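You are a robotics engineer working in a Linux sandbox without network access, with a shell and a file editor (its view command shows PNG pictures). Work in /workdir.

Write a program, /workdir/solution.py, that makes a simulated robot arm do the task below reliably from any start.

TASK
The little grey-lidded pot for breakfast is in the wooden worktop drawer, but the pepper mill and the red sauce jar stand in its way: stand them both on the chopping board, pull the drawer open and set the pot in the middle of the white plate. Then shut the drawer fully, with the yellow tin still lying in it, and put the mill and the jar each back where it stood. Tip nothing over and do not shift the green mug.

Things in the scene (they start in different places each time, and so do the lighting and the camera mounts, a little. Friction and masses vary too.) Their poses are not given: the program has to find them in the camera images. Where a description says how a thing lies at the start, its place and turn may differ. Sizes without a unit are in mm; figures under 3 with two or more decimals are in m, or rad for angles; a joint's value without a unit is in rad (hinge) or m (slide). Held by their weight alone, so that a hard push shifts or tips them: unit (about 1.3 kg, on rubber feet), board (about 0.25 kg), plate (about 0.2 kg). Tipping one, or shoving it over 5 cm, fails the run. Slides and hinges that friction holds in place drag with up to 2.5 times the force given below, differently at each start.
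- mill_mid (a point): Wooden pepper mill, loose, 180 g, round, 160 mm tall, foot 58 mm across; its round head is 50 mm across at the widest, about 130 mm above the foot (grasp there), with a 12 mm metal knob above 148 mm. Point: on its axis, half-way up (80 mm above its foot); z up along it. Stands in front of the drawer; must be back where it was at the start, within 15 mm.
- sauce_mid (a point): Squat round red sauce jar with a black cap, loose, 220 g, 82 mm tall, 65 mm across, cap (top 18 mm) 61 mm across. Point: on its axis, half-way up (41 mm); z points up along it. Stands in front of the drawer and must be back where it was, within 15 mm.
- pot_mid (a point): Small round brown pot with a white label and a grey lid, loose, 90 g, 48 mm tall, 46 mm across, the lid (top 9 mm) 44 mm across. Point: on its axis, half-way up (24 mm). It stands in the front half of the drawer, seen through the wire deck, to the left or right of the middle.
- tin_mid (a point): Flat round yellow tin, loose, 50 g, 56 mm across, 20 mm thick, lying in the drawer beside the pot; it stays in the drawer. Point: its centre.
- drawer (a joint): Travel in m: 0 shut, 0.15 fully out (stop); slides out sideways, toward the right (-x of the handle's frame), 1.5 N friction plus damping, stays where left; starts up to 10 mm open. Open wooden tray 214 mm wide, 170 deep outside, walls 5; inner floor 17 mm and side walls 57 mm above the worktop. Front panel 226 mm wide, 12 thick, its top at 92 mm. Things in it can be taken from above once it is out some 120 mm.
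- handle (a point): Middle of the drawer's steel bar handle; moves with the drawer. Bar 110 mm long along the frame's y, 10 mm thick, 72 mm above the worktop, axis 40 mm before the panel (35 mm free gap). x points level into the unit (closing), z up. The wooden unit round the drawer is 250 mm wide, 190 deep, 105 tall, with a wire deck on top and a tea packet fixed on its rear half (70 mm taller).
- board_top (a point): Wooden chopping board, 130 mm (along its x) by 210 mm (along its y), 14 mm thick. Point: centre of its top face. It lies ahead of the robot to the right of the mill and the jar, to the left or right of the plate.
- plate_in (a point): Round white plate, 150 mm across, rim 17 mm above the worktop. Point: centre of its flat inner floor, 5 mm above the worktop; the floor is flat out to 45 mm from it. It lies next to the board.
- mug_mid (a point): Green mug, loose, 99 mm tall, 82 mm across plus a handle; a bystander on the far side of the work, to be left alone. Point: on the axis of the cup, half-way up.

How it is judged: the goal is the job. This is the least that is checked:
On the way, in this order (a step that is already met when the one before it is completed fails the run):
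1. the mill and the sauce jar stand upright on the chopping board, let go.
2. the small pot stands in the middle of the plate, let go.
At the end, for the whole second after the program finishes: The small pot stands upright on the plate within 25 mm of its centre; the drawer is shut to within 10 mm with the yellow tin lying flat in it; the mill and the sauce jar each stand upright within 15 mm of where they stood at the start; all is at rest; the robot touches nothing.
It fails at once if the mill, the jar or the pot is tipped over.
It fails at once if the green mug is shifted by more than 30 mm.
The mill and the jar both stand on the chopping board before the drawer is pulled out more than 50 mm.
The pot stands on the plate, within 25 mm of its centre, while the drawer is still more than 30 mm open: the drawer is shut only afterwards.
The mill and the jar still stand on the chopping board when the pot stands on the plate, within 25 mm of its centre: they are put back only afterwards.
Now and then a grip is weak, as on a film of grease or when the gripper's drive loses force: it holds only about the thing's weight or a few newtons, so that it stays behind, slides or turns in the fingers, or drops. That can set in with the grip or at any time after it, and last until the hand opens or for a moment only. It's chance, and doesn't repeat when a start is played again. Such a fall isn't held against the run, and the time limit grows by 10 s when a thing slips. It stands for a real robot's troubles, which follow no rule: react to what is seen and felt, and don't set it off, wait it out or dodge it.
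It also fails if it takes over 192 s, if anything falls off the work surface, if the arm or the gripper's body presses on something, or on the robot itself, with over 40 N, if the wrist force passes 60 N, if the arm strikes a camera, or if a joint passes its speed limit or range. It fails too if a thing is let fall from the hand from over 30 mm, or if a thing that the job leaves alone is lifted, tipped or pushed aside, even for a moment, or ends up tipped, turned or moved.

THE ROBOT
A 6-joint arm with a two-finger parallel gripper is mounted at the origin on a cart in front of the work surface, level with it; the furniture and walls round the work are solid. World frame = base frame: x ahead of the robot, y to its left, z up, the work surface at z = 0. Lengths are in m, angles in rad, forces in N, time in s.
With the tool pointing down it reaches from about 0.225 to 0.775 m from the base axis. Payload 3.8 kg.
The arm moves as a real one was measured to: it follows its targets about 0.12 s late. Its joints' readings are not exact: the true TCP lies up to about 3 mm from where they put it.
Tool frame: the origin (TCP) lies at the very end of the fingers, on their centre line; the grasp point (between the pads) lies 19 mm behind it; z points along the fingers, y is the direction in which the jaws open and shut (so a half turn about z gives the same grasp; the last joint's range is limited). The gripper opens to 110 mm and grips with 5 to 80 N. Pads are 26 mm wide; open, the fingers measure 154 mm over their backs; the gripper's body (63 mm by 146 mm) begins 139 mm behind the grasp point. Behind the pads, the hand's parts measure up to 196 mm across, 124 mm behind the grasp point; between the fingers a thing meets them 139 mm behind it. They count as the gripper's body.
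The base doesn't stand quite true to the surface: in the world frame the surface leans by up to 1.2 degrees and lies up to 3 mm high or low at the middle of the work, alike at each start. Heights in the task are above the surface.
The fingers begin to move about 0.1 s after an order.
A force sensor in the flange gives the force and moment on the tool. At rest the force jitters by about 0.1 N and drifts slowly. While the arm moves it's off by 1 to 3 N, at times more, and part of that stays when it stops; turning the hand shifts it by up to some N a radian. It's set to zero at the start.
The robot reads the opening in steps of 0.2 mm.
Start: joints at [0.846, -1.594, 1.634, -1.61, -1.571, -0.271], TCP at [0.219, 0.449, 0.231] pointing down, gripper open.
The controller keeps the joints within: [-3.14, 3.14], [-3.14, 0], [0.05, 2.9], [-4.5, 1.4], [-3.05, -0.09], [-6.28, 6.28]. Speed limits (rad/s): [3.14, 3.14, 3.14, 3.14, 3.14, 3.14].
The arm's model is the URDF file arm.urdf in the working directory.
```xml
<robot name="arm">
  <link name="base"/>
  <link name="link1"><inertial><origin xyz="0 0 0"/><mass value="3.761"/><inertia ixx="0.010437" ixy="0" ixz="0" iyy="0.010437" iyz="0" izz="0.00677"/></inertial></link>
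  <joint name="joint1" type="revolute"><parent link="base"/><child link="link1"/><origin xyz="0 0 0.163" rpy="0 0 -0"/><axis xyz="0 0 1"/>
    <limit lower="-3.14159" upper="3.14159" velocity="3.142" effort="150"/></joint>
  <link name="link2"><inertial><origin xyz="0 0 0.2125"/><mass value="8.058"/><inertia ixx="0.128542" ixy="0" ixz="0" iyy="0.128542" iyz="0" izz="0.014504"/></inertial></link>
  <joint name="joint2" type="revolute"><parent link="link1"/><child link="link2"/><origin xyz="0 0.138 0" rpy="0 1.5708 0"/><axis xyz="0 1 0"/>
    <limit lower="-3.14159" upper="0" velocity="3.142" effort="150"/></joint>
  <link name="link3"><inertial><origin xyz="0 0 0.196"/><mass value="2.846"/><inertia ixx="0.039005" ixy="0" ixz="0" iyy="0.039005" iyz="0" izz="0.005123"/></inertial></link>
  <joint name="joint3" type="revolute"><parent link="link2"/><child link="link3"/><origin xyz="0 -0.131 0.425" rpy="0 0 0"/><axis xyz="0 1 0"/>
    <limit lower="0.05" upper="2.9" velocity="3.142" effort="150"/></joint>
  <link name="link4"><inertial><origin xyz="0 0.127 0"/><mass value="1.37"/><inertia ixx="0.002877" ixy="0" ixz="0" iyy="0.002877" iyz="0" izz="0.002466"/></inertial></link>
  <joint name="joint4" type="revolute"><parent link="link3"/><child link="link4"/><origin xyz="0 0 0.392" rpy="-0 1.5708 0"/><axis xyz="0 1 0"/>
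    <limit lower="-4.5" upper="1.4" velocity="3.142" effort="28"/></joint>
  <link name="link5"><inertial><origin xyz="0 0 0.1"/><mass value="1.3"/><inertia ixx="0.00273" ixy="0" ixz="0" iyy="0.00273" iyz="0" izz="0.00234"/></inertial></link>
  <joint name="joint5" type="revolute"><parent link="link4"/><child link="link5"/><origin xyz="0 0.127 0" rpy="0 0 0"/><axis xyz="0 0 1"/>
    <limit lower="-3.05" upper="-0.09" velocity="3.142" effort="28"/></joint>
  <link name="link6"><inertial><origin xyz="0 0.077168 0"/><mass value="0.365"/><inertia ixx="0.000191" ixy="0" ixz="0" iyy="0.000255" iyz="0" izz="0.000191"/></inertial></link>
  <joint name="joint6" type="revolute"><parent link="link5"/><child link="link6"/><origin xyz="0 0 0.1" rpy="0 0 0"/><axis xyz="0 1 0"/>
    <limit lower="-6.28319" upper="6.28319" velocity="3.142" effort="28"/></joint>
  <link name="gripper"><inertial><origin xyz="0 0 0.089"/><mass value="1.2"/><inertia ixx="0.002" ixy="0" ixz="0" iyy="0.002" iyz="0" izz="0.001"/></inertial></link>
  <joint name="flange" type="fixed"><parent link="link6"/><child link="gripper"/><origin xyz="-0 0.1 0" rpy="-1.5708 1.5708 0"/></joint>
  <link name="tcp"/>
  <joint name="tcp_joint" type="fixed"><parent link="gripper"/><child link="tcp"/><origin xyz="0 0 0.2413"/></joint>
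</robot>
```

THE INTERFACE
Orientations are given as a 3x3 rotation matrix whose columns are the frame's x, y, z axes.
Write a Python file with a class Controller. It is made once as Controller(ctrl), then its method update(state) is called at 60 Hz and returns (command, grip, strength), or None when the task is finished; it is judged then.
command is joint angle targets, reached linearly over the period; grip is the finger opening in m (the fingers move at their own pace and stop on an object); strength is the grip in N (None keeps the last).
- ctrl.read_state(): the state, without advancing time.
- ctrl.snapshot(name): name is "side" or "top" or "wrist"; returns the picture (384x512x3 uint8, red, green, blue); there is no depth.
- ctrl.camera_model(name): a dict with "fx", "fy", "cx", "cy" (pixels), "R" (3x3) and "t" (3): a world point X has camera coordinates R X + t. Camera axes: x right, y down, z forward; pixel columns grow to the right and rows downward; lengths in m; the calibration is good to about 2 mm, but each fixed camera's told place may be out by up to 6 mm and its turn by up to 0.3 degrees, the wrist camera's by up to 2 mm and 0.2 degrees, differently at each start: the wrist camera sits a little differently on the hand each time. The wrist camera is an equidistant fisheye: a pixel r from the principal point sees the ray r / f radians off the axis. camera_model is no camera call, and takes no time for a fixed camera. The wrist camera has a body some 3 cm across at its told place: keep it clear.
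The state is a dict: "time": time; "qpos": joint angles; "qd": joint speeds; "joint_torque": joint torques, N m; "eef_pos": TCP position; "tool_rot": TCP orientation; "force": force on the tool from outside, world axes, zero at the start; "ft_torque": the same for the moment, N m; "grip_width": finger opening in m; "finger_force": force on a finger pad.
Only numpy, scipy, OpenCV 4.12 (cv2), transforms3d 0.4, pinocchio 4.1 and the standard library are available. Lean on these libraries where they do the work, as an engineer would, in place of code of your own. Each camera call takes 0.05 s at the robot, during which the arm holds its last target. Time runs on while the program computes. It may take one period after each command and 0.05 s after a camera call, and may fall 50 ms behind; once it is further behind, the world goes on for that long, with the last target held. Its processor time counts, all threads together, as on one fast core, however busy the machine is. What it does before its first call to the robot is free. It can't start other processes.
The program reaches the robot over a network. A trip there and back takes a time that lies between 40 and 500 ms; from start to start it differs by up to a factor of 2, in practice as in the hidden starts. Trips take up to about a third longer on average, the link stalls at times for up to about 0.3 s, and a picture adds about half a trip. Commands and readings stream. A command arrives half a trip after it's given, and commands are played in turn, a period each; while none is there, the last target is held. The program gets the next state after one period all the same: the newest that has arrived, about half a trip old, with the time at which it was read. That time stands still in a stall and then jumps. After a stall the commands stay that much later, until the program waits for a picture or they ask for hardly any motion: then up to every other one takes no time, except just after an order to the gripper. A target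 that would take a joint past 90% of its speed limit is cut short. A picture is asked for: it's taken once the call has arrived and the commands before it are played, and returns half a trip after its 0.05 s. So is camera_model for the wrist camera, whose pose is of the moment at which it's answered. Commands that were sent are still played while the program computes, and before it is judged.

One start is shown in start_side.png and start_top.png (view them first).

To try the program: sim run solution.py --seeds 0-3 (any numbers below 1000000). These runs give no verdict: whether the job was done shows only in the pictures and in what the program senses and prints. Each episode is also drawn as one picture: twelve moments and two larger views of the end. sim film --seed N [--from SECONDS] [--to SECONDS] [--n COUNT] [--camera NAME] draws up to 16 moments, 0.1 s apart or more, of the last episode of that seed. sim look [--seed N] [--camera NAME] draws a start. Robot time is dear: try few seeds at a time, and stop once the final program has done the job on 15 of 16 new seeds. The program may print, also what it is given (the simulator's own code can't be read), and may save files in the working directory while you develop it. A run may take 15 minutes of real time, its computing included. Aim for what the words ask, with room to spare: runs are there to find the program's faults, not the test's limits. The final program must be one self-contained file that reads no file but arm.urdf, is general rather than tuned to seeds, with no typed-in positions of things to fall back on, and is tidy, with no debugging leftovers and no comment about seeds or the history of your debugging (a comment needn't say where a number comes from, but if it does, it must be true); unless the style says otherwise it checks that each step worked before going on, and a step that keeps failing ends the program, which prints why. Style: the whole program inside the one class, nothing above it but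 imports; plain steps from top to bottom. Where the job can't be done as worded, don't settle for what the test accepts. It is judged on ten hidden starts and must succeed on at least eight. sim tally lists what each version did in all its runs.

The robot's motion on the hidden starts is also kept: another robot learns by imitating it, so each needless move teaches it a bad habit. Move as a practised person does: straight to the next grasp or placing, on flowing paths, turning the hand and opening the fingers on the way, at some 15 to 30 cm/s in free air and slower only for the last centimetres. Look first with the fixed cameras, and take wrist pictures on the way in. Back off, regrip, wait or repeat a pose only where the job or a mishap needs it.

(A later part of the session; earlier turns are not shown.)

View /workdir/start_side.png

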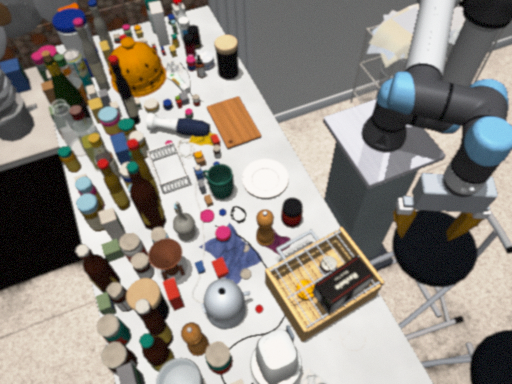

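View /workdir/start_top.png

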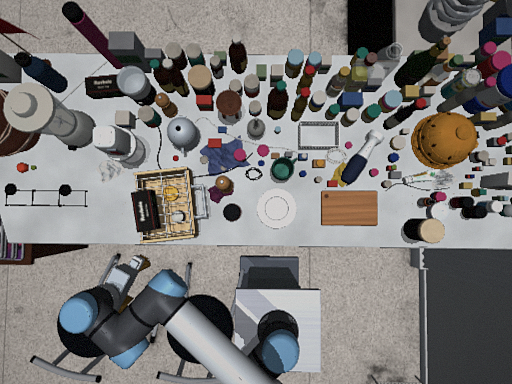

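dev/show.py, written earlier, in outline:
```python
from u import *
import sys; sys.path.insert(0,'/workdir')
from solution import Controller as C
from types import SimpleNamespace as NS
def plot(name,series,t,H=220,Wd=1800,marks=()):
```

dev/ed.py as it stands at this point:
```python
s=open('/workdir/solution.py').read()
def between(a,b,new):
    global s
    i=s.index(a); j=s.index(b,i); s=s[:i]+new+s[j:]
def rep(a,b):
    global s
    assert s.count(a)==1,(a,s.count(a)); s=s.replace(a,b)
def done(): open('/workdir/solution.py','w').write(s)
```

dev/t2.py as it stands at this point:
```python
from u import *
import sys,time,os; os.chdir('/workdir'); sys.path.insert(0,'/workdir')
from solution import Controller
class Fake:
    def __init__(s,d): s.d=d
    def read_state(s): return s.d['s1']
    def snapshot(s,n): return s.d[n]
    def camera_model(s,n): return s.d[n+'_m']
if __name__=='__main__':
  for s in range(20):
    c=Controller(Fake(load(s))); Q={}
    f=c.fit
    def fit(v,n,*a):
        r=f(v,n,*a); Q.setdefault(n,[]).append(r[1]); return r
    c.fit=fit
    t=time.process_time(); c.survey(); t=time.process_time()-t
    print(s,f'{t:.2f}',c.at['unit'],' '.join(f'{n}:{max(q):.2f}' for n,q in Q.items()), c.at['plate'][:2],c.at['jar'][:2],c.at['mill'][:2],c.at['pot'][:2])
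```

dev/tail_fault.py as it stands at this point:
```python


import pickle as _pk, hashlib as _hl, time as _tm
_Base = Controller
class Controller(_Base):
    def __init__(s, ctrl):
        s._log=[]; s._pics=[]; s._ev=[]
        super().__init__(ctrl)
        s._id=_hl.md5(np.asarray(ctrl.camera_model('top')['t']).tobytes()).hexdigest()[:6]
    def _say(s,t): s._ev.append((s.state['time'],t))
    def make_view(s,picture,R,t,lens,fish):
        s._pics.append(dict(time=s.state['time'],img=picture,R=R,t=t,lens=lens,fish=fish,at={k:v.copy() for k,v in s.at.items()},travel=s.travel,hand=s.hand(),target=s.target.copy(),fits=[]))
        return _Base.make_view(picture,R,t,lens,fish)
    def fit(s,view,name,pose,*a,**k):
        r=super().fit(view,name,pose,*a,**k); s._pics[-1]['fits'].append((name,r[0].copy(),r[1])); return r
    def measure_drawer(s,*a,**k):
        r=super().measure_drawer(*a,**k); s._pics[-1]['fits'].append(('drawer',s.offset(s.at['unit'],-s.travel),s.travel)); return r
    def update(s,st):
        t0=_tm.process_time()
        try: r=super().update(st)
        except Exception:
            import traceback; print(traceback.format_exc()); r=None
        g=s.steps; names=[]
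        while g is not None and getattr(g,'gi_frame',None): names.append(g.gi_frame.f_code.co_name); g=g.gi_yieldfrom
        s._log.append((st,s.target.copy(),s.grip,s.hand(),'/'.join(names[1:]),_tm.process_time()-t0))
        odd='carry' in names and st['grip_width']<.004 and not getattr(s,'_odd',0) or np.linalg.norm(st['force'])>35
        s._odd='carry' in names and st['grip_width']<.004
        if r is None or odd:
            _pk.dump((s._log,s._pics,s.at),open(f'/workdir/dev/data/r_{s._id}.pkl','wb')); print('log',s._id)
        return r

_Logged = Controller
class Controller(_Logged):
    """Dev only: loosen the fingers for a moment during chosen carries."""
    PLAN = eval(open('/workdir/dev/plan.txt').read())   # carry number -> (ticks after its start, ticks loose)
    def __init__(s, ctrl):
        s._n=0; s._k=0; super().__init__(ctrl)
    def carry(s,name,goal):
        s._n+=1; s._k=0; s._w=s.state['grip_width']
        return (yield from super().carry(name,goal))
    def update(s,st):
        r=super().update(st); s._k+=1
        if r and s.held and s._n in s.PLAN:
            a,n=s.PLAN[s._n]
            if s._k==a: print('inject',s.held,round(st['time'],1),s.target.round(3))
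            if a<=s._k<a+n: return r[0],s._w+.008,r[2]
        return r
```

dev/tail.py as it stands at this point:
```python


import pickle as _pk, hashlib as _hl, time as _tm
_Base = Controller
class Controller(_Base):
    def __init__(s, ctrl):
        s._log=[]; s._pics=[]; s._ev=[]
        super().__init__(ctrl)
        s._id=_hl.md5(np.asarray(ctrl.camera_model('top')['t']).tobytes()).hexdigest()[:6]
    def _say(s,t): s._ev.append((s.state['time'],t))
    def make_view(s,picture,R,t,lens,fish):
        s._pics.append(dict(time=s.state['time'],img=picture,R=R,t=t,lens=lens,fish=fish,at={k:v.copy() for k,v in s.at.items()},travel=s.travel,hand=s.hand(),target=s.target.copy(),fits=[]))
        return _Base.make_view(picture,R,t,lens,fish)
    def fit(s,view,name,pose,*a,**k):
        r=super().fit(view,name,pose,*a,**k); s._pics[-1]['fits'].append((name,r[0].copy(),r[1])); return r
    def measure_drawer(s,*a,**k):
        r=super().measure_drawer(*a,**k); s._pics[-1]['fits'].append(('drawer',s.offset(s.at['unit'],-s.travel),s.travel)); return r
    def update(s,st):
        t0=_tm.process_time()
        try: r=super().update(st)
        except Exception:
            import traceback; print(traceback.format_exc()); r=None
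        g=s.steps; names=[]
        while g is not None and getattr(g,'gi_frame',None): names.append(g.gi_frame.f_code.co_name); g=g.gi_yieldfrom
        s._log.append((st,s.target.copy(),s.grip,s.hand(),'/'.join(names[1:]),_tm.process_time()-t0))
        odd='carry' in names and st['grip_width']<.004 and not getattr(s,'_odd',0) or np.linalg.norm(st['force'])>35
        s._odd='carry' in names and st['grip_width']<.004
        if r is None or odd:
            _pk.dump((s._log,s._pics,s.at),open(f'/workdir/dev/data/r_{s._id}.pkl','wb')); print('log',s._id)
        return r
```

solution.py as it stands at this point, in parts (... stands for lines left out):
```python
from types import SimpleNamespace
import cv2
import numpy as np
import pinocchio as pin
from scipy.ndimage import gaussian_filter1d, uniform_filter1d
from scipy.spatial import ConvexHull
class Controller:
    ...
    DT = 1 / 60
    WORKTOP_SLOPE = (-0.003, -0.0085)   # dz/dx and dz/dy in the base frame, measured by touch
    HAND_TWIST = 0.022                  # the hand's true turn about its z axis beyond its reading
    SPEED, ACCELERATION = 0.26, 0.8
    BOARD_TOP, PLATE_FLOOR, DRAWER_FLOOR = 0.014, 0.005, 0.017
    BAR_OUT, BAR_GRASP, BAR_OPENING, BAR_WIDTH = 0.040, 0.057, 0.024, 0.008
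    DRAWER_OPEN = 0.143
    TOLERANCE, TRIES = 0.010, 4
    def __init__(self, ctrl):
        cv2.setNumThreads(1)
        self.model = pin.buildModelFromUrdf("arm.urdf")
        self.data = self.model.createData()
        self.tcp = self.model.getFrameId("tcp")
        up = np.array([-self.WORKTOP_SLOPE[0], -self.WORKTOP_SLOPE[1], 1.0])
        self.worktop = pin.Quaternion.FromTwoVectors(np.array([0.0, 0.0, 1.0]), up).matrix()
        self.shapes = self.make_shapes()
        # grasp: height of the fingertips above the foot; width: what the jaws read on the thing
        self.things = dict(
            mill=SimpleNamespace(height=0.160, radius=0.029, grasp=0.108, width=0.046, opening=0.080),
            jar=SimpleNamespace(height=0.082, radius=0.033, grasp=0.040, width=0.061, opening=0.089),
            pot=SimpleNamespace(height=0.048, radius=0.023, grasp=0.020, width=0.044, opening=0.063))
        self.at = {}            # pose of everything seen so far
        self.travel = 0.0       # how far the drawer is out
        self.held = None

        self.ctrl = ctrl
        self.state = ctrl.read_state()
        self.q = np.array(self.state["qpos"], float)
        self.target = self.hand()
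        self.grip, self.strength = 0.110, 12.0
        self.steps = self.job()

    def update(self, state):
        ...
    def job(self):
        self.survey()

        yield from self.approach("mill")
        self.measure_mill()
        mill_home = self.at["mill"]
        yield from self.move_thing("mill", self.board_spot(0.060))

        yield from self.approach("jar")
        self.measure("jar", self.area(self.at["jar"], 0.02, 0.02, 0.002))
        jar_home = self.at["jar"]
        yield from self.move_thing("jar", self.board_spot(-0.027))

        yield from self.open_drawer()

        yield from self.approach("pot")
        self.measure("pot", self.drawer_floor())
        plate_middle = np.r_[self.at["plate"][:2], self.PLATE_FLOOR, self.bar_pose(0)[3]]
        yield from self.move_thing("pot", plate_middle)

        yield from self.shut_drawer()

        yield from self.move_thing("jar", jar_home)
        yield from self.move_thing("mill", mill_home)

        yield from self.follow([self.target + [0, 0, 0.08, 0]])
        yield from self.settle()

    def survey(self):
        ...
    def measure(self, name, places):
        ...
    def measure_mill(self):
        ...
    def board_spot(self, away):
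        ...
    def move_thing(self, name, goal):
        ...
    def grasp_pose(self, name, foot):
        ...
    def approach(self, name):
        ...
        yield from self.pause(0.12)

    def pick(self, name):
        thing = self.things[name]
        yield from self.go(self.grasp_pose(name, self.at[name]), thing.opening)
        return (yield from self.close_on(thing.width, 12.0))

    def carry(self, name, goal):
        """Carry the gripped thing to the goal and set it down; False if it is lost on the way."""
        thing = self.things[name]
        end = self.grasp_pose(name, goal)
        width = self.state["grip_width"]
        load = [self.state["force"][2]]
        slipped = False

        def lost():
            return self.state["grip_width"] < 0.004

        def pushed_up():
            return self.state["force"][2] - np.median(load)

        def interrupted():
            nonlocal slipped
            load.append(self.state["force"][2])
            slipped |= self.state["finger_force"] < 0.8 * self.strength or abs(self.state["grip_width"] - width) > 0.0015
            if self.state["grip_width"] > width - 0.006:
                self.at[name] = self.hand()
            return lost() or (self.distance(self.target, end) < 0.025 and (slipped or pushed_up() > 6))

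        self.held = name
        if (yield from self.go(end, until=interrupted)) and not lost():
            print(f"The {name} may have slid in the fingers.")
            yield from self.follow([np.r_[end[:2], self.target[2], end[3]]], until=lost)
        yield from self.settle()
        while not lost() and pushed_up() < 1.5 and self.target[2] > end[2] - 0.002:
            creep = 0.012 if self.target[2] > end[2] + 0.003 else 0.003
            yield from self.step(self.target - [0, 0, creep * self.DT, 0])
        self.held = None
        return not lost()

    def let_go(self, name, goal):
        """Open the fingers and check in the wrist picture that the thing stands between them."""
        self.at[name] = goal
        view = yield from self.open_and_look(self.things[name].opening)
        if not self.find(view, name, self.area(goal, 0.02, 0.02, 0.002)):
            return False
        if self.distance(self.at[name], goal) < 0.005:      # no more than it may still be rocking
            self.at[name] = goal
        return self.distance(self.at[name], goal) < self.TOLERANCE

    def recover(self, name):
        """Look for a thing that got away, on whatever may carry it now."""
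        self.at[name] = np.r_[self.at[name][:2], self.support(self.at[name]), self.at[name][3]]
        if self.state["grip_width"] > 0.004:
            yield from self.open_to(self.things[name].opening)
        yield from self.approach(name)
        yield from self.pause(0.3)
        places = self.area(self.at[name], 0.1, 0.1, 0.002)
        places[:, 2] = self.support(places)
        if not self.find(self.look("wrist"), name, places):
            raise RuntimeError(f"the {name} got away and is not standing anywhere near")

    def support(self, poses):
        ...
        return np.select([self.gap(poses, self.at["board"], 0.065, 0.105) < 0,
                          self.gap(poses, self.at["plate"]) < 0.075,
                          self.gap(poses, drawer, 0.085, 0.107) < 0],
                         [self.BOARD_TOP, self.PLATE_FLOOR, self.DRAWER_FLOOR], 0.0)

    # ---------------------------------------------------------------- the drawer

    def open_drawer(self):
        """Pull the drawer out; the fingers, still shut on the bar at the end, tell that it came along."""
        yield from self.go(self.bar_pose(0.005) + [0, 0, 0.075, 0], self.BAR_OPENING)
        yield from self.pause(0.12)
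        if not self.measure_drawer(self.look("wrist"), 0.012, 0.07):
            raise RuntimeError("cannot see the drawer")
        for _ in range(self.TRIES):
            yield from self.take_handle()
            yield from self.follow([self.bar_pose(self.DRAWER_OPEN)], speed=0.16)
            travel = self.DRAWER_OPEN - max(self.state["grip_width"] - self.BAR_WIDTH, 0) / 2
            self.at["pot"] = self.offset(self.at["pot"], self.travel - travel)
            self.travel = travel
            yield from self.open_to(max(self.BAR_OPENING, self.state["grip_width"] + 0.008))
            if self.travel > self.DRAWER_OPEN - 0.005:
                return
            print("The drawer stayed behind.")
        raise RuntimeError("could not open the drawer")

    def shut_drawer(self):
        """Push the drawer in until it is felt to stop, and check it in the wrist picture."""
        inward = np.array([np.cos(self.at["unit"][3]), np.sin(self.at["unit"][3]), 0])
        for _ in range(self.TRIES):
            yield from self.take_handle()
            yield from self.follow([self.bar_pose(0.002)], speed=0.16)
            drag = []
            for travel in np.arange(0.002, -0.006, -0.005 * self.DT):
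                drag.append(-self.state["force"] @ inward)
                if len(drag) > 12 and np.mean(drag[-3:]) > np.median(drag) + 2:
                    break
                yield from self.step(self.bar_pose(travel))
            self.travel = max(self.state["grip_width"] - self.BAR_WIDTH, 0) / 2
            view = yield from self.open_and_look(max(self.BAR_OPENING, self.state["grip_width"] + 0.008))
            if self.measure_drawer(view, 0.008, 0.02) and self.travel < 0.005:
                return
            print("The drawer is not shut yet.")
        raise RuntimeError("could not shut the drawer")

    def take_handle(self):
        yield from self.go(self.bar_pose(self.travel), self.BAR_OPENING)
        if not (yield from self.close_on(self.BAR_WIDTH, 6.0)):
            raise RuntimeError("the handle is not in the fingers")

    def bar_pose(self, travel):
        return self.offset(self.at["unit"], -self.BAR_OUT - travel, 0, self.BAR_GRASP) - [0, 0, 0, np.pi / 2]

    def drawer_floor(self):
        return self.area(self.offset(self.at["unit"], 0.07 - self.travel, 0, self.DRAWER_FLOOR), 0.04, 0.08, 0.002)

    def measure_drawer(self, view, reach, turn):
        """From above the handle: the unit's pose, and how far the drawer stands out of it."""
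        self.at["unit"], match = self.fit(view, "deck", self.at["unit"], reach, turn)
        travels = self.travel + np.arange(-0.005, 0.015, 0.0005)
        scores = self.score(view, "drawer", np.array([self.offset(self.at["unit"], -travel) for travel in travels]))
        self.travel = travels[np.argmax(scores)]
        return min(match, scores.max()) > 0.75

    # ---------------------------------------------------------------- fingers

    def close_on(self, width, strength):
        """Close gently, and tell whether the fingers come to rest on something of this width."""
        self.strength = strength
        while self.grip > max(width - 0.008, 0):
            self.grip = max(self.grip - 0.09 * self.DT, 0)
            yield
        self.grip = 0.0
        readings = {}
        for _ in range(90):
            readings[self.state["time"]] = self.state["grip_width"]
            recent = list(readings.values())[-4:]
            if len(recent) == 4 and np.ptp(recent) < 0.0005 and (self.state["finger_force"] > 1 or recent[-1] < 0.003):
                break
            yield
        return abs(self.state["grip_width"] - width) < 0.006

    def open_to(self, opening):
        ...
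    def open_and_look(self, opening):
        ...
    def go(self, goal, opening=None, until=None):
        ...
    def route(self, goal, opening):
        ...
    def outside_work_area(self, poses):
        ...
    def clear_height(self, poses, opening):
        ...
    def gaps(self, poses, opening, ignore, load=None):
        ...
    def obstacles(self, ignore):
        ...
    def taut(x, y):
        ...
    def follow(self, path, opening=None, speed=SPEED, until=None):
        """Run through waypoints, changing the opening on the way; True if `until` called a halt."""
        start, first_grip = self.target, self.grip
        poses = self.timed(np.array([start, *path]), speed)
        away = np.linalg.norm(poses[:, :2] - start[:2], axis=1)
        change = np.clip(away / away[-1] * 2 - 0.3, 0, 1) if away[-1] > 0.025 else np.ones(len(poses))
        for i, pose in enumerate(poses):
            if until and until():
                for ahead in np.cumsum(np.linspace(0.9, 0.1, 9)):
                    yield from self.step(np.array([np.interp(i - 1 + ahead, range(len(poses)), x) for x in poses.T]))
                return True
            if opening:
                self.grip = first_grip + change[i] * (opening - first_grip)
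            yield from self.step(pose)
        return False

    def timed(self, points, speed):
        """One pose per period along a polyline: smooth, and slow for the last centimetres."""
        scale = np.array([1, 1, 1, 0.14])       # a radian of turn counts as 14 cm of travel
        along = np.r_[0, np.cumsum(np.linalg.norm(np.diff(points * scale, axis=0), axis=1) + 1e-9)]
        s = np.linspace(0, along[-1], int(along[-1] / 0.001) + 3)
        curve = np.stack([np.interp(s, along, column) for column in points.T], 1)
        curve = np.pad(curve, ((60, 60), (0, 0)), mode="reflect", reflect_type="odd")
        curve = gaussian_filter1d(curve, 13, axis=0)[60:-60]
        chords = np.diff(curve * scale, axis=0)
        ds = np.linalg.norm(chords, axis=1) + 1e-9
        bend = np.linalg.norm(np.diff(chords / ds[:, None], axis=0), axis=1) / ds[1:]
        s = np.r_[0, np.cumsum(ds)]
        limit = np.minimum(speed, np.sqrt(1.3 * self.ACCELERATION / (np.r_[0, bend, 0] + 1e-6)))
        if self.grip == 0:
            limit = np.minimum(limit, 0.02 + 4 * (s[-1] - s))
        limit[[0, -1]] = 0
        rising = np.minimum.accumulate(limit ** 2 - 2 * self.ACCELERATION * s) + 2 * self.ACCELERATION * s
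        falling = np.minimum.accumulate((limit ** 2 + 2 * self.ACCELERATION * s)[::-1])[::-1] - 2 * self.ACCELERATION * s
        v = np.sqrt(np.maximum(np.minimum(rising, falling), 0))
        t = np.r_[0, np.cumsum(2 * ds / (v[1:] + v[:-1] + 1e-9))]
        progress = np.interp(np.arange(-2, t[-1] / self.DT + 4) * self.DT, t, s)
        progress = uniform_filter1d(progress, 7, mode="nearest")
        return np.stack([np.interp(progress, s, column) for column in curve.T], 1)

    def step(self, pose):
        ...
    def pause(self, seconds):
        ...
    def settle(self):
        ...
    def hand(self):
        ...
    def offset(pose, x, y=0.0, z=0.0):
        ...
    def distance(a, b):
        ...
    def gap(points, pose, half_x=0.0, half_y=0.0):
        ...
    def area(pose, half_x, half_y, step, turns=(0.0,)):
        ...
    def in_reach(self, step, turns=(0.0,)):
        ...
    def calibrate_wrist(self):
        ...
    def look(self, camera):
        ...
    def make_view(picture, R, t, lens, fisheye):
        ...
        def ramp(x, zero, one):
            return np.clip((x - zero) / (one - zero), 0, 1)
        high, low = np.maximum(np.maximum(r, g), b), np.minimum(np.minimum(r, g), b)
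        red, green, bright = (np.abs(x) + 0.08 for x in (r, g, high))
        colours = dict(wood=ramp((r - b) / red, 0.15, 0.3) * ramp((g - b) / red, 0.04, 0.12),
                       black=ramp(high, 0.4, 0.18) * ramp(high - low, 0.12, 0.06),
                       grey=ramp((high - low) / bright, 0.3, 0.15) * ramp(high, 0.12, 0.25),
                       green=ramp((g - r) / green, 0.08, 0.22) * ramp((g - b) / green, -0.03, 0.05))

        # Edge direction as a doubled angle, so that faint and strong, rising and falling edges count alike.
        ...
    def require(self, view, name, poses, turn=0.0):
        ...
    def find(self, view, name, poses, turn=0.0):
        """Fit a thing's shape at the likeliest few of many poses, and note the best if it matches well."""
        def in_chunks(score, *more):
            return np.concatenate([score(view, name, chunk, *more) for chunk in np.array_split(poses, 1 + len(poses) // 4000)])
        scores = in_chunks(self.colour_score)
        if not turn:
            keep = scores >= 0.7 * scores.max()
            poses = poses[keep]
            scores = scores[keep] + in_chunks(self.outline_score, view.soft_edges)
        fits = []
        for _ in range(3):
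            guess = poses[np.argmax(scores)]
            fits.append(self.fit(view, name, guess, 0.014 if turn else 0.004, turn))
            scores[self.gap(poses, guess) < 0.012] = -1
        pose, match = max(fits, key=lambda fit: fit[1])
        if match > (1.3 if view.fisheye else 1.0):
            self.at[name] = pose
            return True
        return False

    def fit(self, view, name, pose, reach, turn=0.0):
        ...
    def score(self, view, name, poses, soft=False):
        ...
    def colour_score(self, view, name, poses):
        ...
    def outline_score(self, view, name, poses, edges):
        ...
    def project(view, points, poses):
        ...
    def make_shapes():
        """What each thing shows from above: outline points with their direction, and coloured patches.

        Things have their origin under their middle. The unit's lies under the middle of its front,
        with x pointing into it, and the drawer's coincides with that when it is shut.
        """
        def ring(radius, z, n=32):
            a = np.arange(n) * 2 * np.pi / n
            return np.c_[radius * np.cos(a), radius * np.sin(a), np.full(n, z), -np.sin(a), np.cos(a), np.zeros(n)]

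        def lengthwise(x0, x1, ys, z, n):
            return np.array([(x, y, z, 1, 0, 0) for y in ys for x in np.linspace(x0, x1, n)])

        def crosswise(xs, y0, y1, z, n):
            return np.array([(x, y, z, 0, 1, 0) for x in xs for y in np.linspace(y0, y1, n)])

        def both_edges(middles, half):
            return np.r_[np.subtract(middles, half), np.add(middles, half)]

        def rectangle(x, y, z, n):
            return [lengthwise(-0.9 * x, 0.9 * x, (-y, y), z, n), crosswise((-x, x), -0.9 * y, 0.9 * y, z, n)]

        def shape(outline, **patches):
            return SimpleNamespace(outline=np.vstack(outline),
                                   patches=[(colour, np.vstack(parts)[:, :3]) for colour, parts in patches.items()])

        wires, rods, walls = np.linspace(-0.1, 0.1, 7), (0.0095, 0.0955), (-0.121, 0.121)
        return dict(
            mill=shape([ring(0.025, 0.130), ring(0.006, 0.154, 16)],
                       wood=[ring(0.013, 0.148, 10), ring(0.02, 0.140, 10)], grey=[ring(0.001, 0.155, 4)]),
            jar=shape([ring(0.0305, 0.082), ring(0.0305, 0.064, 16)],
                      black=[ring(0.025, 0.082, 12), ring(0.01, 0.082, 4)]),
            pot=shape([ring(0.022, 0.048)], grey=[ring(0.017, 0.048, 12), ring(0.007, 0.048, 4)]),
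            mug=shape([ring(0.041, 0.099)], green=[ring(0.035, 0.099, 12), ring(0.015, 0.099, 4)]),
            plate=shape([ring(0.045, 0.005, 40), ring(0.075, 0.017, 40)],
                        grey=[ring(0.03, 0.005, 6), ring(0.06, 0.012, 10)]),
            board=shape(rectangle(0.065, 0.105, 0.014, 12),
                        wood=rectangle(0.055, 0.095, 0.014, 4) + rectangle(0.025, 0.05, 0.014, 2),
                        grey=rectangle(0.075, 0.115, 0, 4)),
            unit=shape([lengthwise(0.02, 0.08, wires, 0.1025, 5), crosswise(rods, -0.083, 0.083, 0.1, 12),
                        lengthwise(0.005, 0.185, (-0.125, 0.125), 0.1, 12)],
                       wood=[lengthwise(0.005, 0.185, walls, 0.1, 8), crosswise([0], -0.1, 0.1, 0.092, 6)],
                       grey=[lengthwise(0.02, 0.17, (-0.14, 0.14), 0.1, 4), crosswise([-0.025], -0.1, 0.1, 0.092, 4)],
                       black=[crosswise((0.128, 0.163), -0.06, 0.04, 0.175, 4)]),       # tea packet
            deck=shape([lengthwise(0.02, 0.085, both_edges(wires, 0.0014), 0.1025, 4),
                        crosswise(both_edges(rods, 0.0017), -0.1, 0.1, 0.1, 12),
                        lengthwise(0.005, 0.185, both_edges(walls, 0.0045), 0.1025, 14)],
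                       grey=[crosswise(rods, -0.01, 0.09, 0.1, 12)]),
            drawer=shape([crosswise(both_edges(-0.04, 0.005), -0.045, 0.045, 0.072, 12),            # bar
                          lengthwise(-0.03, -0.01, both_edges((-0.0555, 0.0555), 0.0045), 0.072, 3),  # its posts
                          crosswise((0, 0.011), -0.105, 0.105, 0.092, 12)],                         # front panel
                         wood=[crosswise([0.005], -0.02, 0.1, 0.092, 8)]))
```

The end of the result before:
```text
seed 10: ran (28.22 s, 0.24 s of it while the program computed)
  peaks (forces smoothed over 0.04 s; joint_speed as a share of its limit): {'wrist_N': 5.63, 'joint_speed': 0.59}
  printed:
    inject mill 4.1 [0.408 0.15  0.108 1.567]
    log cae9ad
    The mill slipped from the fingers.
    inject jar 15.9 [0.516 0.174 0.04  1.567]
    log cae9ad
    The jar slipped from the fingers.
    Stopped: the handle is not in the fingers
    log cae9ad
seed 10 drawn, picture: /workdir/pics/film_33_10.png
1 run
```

```bash
cd /workdir/dev; python3 show.py 10; python3 -c "
from show import *
r=get(10)
for i in range(len(r.t)-50,len(r.t),2): print(r.t[i],r.N[i],r.W[i],r.G[i],r.FF[i],r.F[i],r.P[i])"
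```

View /workdir/dev/p.png

View /workdir/dev/w.png

```text
0.2 lag 0.0 | unit 466.0 291.0 0 89.8 q1.351 | board 454.0 -34.4 0 -1.6 q1.855 | mug 586.5 9.5 0 0.0 q1.569 | plate 420.5 -261.5 0 0.0 q1.611 | pot 506.2 344.8 17 89.8 q1.384 | mill 407.4 150.7 0 89.8 q1.490 | jar 512.5 168.8 0 89.8 q1.570
2.6 lag 0.3 | mill 408.4 150.0 0 89.8 q1.683
7.6 lag 0.0 | mill 407.5 151.7 0 89.8 q1.657
12.3 lag 0.0 | mill 452.9 -94.9 14 89.8 q1.649
14.6 lag 0.2 | jar 515.5 173.6 0 89.8 q1.670
19.2 lag 0.0 | jar 514.8 172.1 0 89.8 q1.683
23.2 lag 0.0 | jar 455.3 -6.4 14 89.8 q1.521
25.6 lag 0.1 | deck 464.8 291.3 0 89.3 q1.069 | drawer 464.6 276.8 0 89.3 q0.014
cpu [(np.float64(0.0), np.float64(0.439)), (np.float64(2.4), np.float64(0.053)), (np.float64(4.1), np.float64(0.021)), (np.float64(7.3), np.float64(0.068)), (np.float64(9.0), np.float64(0.024)), (np.float64(12.1), np.float64(0.048)), (np.float64(14.3), np.float64(0.064)), (np.float64(19.0), np.float64(0.043)), (np.float64(23.0), np.float64(0.067)), (np.float64(25.4), np.float64(0.08))]
25.875 open_drawer/take_handle/go/follow/step 0.02398 0.024 0.0 [1.9306 1.6885 0.0525] [ 0.4668  0.245   0.1317 -0.0042]
25.9083 open_drawer/take_handle/go/follow/step 0.02398 0.024 0.0 [1.3374 1.6202 0.4582] [ 0.4668  0.2449  0.1312 -0.0043]
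25.9417 open_drawer/take_handle/go/follow/step 0.02398 0.024 0.0 [2.4261 1.6903 0.3148] [ 0.4667  0.2444  0.1302 -0.0048]
25.9583 open_drawer/take_handle/go/follow/step 0.02398 0.024 0.0 [2.0019 1.5249 0.7594] [ 0.4666  0.2442  0.1296 -0.005 ]
26.0167 open_drawer/take_handle/go/follow/step 0.02398 0.024 0.0 [2.2809 2.2644 0.4552] [ 0.4662  0.2426  0.1259 -0.0065]
26.05 open_drawer/take_handle/go/follow/step 0.02398 0.024 0.0 [1.3001 3.1921 1.7017] [ 0.4658  0.2416  0.1232 -0.0073]
26.0833 open_drawer/take_handle/go/follow/step 0.02398 0.024 0.0 [2.0685 2.5622 2.1833] [ 0.4655  0.2406  0.1198 -0.0084]
26.1167 open_drawer/take_handle/go/follow/step 0.02398 0.024 0.0 [1.992  1.7795 1.5553] [ 0.4653  0.2396  0.1156 -0.0094]
26.1417 open_drawer/take_handle/go/follow/step 0.02398 0.024 0.0 [1.8988 1.1827 1.6425] [ 0.4652  0.2389  0.1117 -0.01  ]
26.1833 open_drawer/take_handle/go/follow/step 0.02398 0.024 0.0 [1.2682 1.3278 1.6759] [ 0.4649  0.238   0.1043 -0.0109]
26.2167 open_drawer/take_handle/go/follow/step 0.02398 0.024 0.0 [0.7377 2.7725 0.0481] [ 0.4648  0.2376  0.0977 -0.0113]
26.2417 open_drawer/take_handle/go/follow/step 0.02398 0.024 0.0 [ 0.237   1.6507 -0.8648] [ 0.4646  0.2373  0.0926 -0.0116]
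26.2667 open_drawer/take_handle/go/follow/step 0.02398 0.024 0.0 [ 0.3986  1.3553 -0.1814] [ 0.4644  0.2371  0.0877 -0.0117]
26.2667 open_drawer/take_handle/go/follow/step 0.02398 0.024 0.0 [ 0.3986  1.3553 -0.1814] [ 0.4644  0.2371  0.0877 -0.0117]
26.2667 open_drawer/take_handle/go/follow/step 0.02398 0.024 0.0 [ 0.3986  1.3553 -0.1814] [ 0.4644  0.2371  0.0877 -0.0117]
26.2667 open_drawer/take_handle/close_on 0.02398 0.0225 0.0 [ 0.3986  1.3553 -0.1814] [ 0.4644  0.2371  0.0877 -0.0117]
26.4167 open_drawer/take_handle/close_on 0.02398 0.019499999999999997 1.1402999237179756 [1.4988 3.9007 1.1724] [ 0.464   0.237   0.0656 -0.0119]
26.45 open_drawer/take_handle/close_on 0.02398 0.016499999999999994 1.1449603736400604 [0.8652 3.8498 1.3617] [ 0.4639  0.237   0.0635 -0.0119]
26.4667 open_drawer/take_handle/close_on 0.02398 0.013499999999999995 1.1335235461592674 [1.2582 3.6449 1.1338] [ 0.464   0.237   0.0628 -0.0119]
26.5083 open_drawer/take_handle/close_on 0.02398 0.010499999999999995 1.0864289849996567 [1.5402 3.9044 2.2338] [ 0.464   0.237   0.0615 -0.0118]
26.55 open_drawer/take_handle/close_on 0.02398 0.007499999999999996 1.0171068459749222 [2.2626 3.9694 2.3836] [ 0.4641  0.237   0.0606 -0.0118]
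26.5833 open_drawer/take_handle/close_on 0.02398 0.004499999999999997 1.0138402506709099 [2.1123 3.2915 1.5706] [ 0.4642  0.2371  0.0597 -0.0118]
26.6167 open_drawer/take_handle/close_on 0.02398 0.001499999999999997 1.0281271487474442 [2.2489 3.793  1.3961] [ 0.4642  0.2371  0.0589 -0.0118]
26.65 open_drawer/take_handle/close_on 0.02398 0.0 1.036389246582985 [1.9241 4.0595 1.961 ] [ 0.4642  0.2371  0.0582 -0.0118]
26.675 open_drawer/take_handle/close_on 0.02398 0.0 1.0362765938043594 [2.1569 3.8256 2.0087] [ 0.4642  0.237   0.0578 -0.0119]
```

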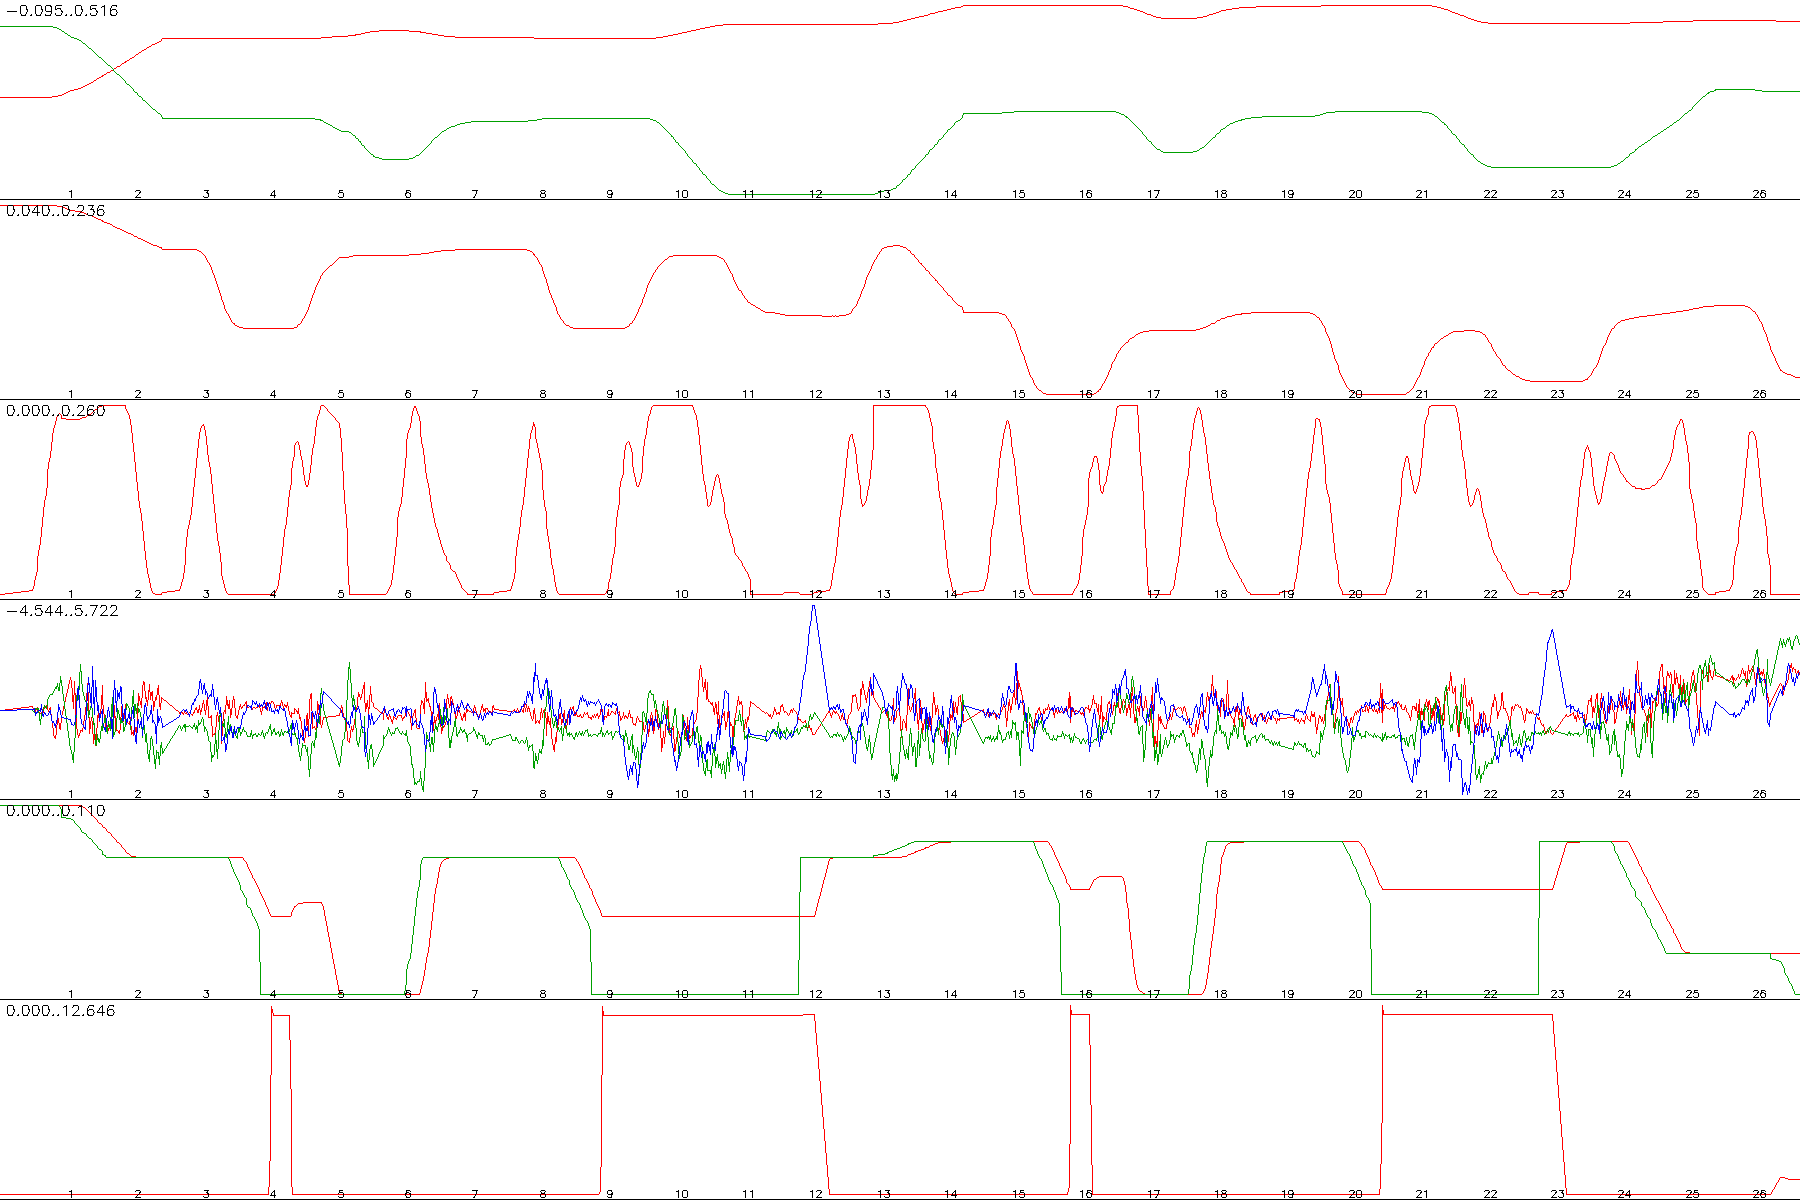

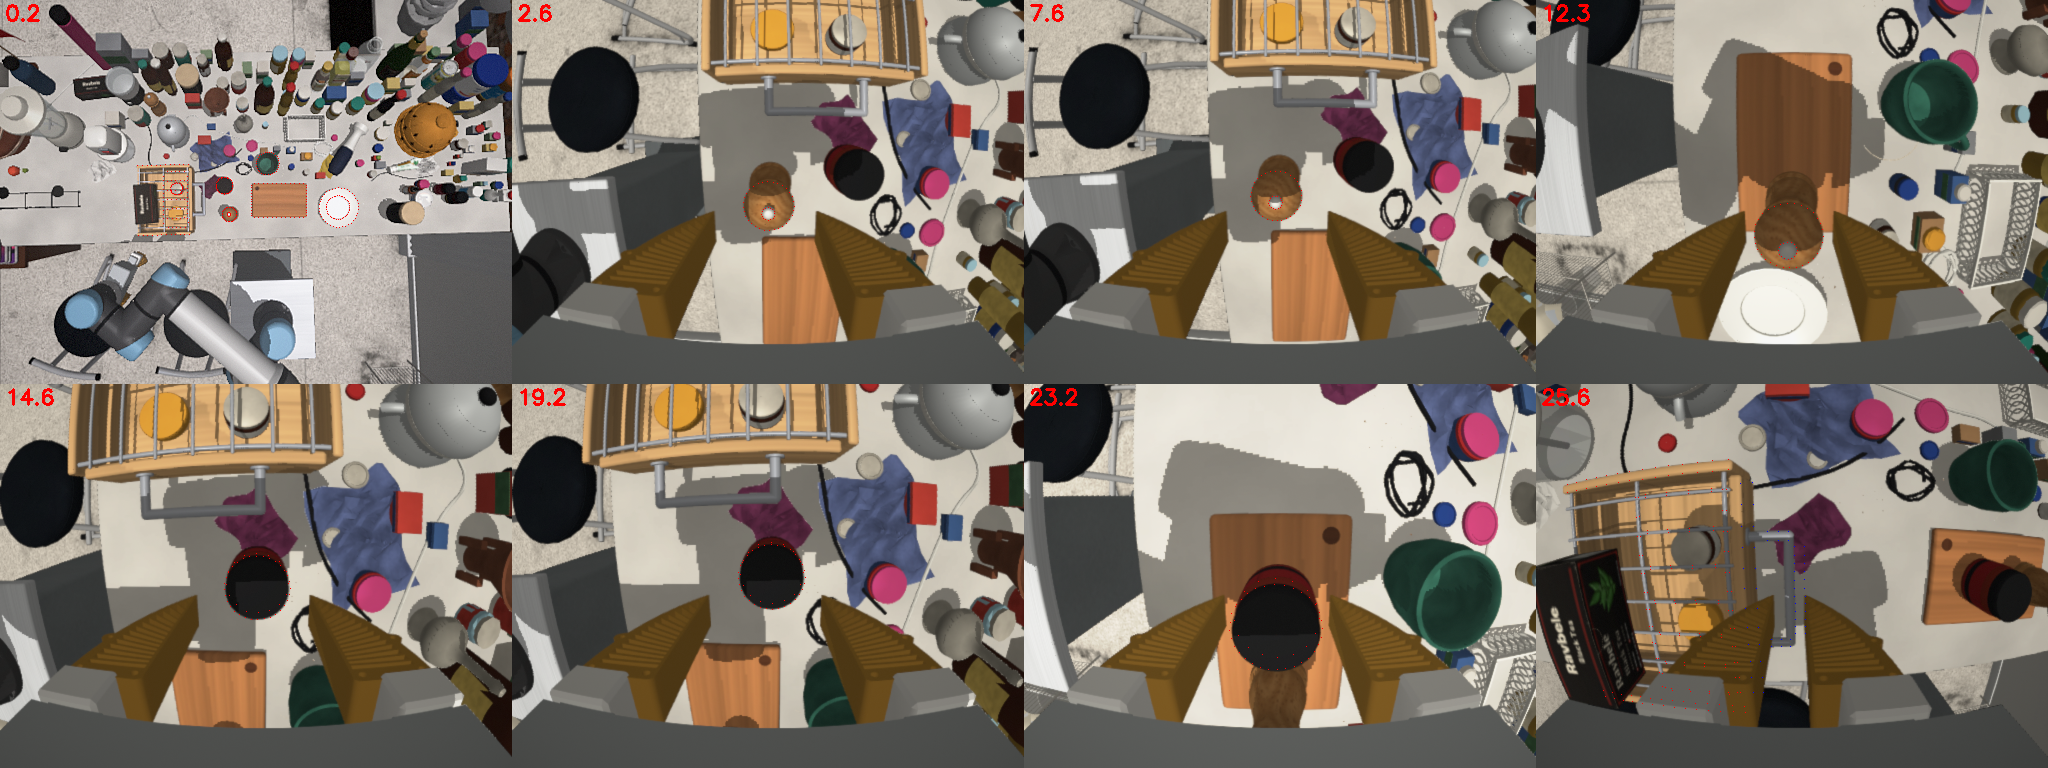

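```bash
cd /workdir/dev; python3 - <<'E'
from ed import *
between("    def carry(","    def let_go",'''    def carry(self, name, goal):
        """Carry the gripped thing to the goal and set it down; False if it is lost on the way."""
        thing = self.things[name]
        end = self.grasp_pose(name, goal)
        width = self.state["grip_width"]
        load = [self.state["force"][2]]

        def closed_in():
            return width - self.state["grip_width"]

        def pushed_up():
            return self.state["force"][2] - np.median(load)

        def lost():
            if closed_in() < 0.006:
                self.at[name] = self.hand()
            return self.state["grip_width"] < 0.004

        def amiss():
            load.append(self.state["force"][2])
            return (lost() or abs(closed_in()) > 0.0015 or self.state["finger_force"] < 0.8 * self.strength
                    or (self.distance(self.target, end) < 0.01 and pushed_up() > 6))

        self.held = name
        halted = yield from self.go(end, until=amiss)
        yield from self.settle()
        if halted and not lost():
            print(f"The {name} may have slid in the fingers; feeling for the ground with it.")
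            if self.distance(self.target, end) > 0.02:
                yield from self.go(end + [0, 0, thing.height - thing.grasp, 0], until=lost)
            else:
                yield from self.follow([np.r_[end[:2], self.target[2], end[3]]], until=lost)
            yield from self.settle()
        while not lost() and self.target[2] > end[2] - 0.002:
            high = self.target[2] > end[2] + 0.003
            if pushed_up() > (4.0 if high else 1.5):
                break
            creep = 0.012 if high and closed_in() < 0.0015 else 0.004
            yield from self.step(self.target - [0, 0, creep * self.DT, 0])
        self.held = None
        return not lost()

''')
rep('''        yield from self.pause(0.3)
        places''','''        yield from self.settle()
        places''')
between("    def open_drawer","            yield from self.follow([self.bar_pose(self.DRAWER_OPEN)]",'''    def open_drawer(self):
        """Pull the drawer out; the fingers, still shut on the bar at the end, tell that it came along."""
        view = yield from self.look_at_handle()
        if not (self.measure_unit(view, 0.012, 0.07) and self.measure_travel(view, -0.002, 0.013)):
            raise RuntimeError("cannot see the drawer")
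        for _ in range(self.TRIES):
            yield from self.take_handle()
''')
rep("if self.measure_drawer(view, 0.008, 0.02) and self.travel < 0.005:","if self.measure_unit(view, 0.006, 0.02) and self.measure_travel(view, -0.003, 0.06) and self.travel < 0.005:")
between("    def take_handle","    def bar_pose",'''    def look_at_handle(self):
        yield from self.go(self.bar_pose(self.travel) + [0, 0, 0.075, 0], self.BAR_OPENING)
        yield from self.pause(0.12)
        return self.look("wrist")

    def take_handle(self):
        for _ in range(self.TRIES):
            yield from self.go(self.bar_pose(self.travel), self.BAR_OPENING)
            if (yield from self.close_on(self.BAR_WIDTH, 6.0)):
                return
            print("The handle is not in the fingers.")
            view = yield from self.look_at_handle()
            self.measure_travel(view, max(self.travel - 0.03, -0.002), min(self.travel + 0.03, 0.152))
        raise RuntimeError("could not take hold of the handle")

''')
between("    def measure_drawer","    # ---------------------------------------------------------------- fingers",'''    def measure_unit(self, view, reach, turn):
        self.at["unit"], match = self.fit(view, "deck", self.at["unit"], reach, turn)
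        return match > 0.8

    def measure_travel(self, view, least, most):
        travels = np.arange(least, most, 0.0005)
        scores = self.score(view, "drawer", np.array([self.offset(self.at["unit"], -travel) for travel in travels]))
        self.travel = travels[np.argmax(scores)]
        return scores.max() > 0.8

''')
rep("self.travel = 0.0       # how far the drawer is out","self.travel = 0.005     # how far the drawer is out; it starts up to 10 mm open")
rep('''            recent = list(readings.values())[-4:]
            if len(recent) == 4 and np.ptp(recent) < 0.0005 and (self.state["finger_force"] > 1 or recent[-1] < 0.003):
                break
            yield
        return abs(self.state["grip_width"] - width) < 0.006
''','''            recent = list(readings.values())[-4:]
            fits = abs(recent[-1] - width) < 0.005
            if len(recent) == 4 and np.ptp(recent) < 0.0005 and fits and self.state["finger_force"] > 1:
                break
            yield
        return fits
''')
rep("width=0.061","width=0.0605")
rep("poses = self.timed(np.array([start, *path]), speed)","poses = self.timed(np.array([start, *path]), speed, gentle=self.grip == 0 and not opening)")
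rep('''def timed(self, points, speed):
        """One pose per period along a polyline: smooth, and slow for the last centimetres."""''','''def timed(self, points, speed, gentle):
        """One pose per period along a polyline with rounded corners; if gentle, it ends slowly."""''')
rep("        if self.grip == 0:\n","        if gentle:\n")
rep("(1.3 if view.fisheye else 1.0)","(1.25 if view.fisheye else 1.0)")
rep('''                       green=ramp((g - r) / green, 0.08, 0.22) * ramp((g - b) / green, -0.03, 0.05))
''','''                       green=ramp((g - r) / green, 0.08, 0.22) * ramp((g - b) / green, -0.03, 0.05))
        colours["not_wood"] = 1 - colours["wood"]
''')
rep("grey=[crosswise(rods, -0.01, 0.09, 0.1, 12)]","grey=[crosswise(rods, -0.11, -0.01, 0.1, 12)]")
between("            drawer=shape(","0.092, 8)]))",'''            drawer=shape([crosswise(both_edges(-0.04, 0.005), -0.045, 0.03, 0.072, 14),               # bar
                          lengthwise(-0.033, -0.01, both_edges(-0.0555, 0.0045), 0.072, 4),           # a post
                          crosswise((0, 0.011), -0.105, -0.01, 0.092, 8),                             # front panel
                          crosswise([0], -0.105, -0.01, 0.01, 8)],
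                         wood=[crosswise([0.003], -0.105, -0.01, 0.01, 8)],
                         not_wood=[crosswise([-0.003], -0.105, -0.01, 0.01, 8)]))XX''')
rep("XX0.092, 8)]))","")
rep('''with x pointing into it, and the drawer's coincides with that when it is shut.
''','''with x pointing into it, and the drawer's coincides with that when it is shut. The deck and the
        drawer are seen from above the handle, where the fingers hide most of their +y half.
''')
done()
E
sed -i 's/def measure_drawer(s/def measure_travel(s/; s/super().measure_drawer/super().measure_travel/' tail.py tail_fault.py
cat > t4.py <<'E'
from show import *
import os; os.chdir('/workdir')
from t2 import Fake
c=C(Fake(load(0))); np.set_printoptions(precision=2,linewidth=220)
for s in sys.argv[1:]:
    r=get(s)
    for p in r.pics:
        if p['fish'] and any(f[0] in('unit','deck') for f in p['fits']) and abs(p['hand'][3])<.5:
            v=C.make_view(p['img'],p['R'],p['t'],p['lens'],True); c.at={k:x.copy() for k,x in p['at'].items()}
            c.measure_unit(v,.012,.07); u=c.at['unit']; ts=np.arange(-.015,.06,.0005); sc=c.score(v,'drawer',np.array([c.offset(u,-t) for t in ts])); t=ts[np.argmax(sc)]
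            P=c.area(u,.012,.012,.001); d=c.score(v,'deck',P)
            print(s,f"{p['time']:.1f} unit {u[0]*1e3:.1f} {u[1]*1e3:.1f} {np.degrees(u[3]):.2f} q {d.max():.2f}/{d[c.gap(P,u)>.003].max():.2f} travel {t*1e3:.1f} q {sc.max():.2f}/{sc[abs(ts-t)>.004].max():.2f}")
E
OPENBLAS_NUM_THREADS=1 python3 t4.py 0 1 2 3 4 5 6 7 8 9 10
```

```text
0 19.3 unit 448.9 338.7 89.31 q 1.45/1.30 travel 8.0 q 1.50/1.13
0 35.6 unit 448.6 337.7 89.08 q 1.42/1.26 travel 0.0 q 1.54/0.82
1 19.9 unit 466.7 373.2 98.25 q 1.42/1.27 travel 2.5 q 1.55/1.10
1 36.1 unit 465.8 373.6 98.14 q 1.42/1.24 travel 0.0 q 1.57/0.79
2 15.4 unit 442.6 330.9 90.34 q 1.41/1.24 travel 5.5 q 1.61/1.02
2 34.9 unit 441.7 330.8 90.11 q 1.40/1.26 travel 0.5 q 1.57/0.86
3 16.3 unit 461.5 352.8 94.47 q 1.42/1.26 travel 1.0 q 1.50/0.99
3 37.5 unit 461.2 352.1 94.47 q 1.39/1.24 travel 0.5 q 1.53/0.79
4 16.3 unit 457.3 316.8 90.11 q 1.44/1.31 travel 5.0 q 1.60/1.00
4 34.8 unit 457.0 316.1 90.23 q 1.38/1.24 travel -0.5 q 1.56/0.88
5 20.4 unit 454.8 392.4 91.83 q 1.44/1.26 travel 0.0 q 1.66/1.01
5 37.6 unit 454.3 392.5 91.60 q 1.38/1.24 travel -0.5 q 1.63/0.86
6 16.9 unit 461.6 291.8 92.29 q 1.43/1.25 travel 10.0 q 1.59/1.14
6 34.4 unit 460.9 290.7 91.83 q 1.41/1.23 travel 0.5 q 1.54/0.82
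7 17.5 unit 463.5 345.7 90.46 q 1.43/1.25 travel 2.0 q 1.50/0.96
7 34.9 unit 463.7 344.5 90.80 q 1.41/1.27 travel 0.0 q 1.47/0.94
8 21.5 unit 463.6 341.1 95.73 q 1.48/1.27 travel 8.5 q 1.53/0.99
8 36.8 unit 462.7 339.9 95.39 q 1.41/1.23 travel 0.0 q 1.51/0.90
9 20.3 unit 465.8 278.6 95.73 q 1.44/1.29 travel 7.5 q 1.57/1.18
9 34.7 unit 465.5 277.0 95.73 q 1.42/1.24 travel 0.0 q 1.53/0.97
10 25.6 unit 464.8 291.3 89.31 q 1.44/1.24 travel 4.0 q 1.53/1.03
```

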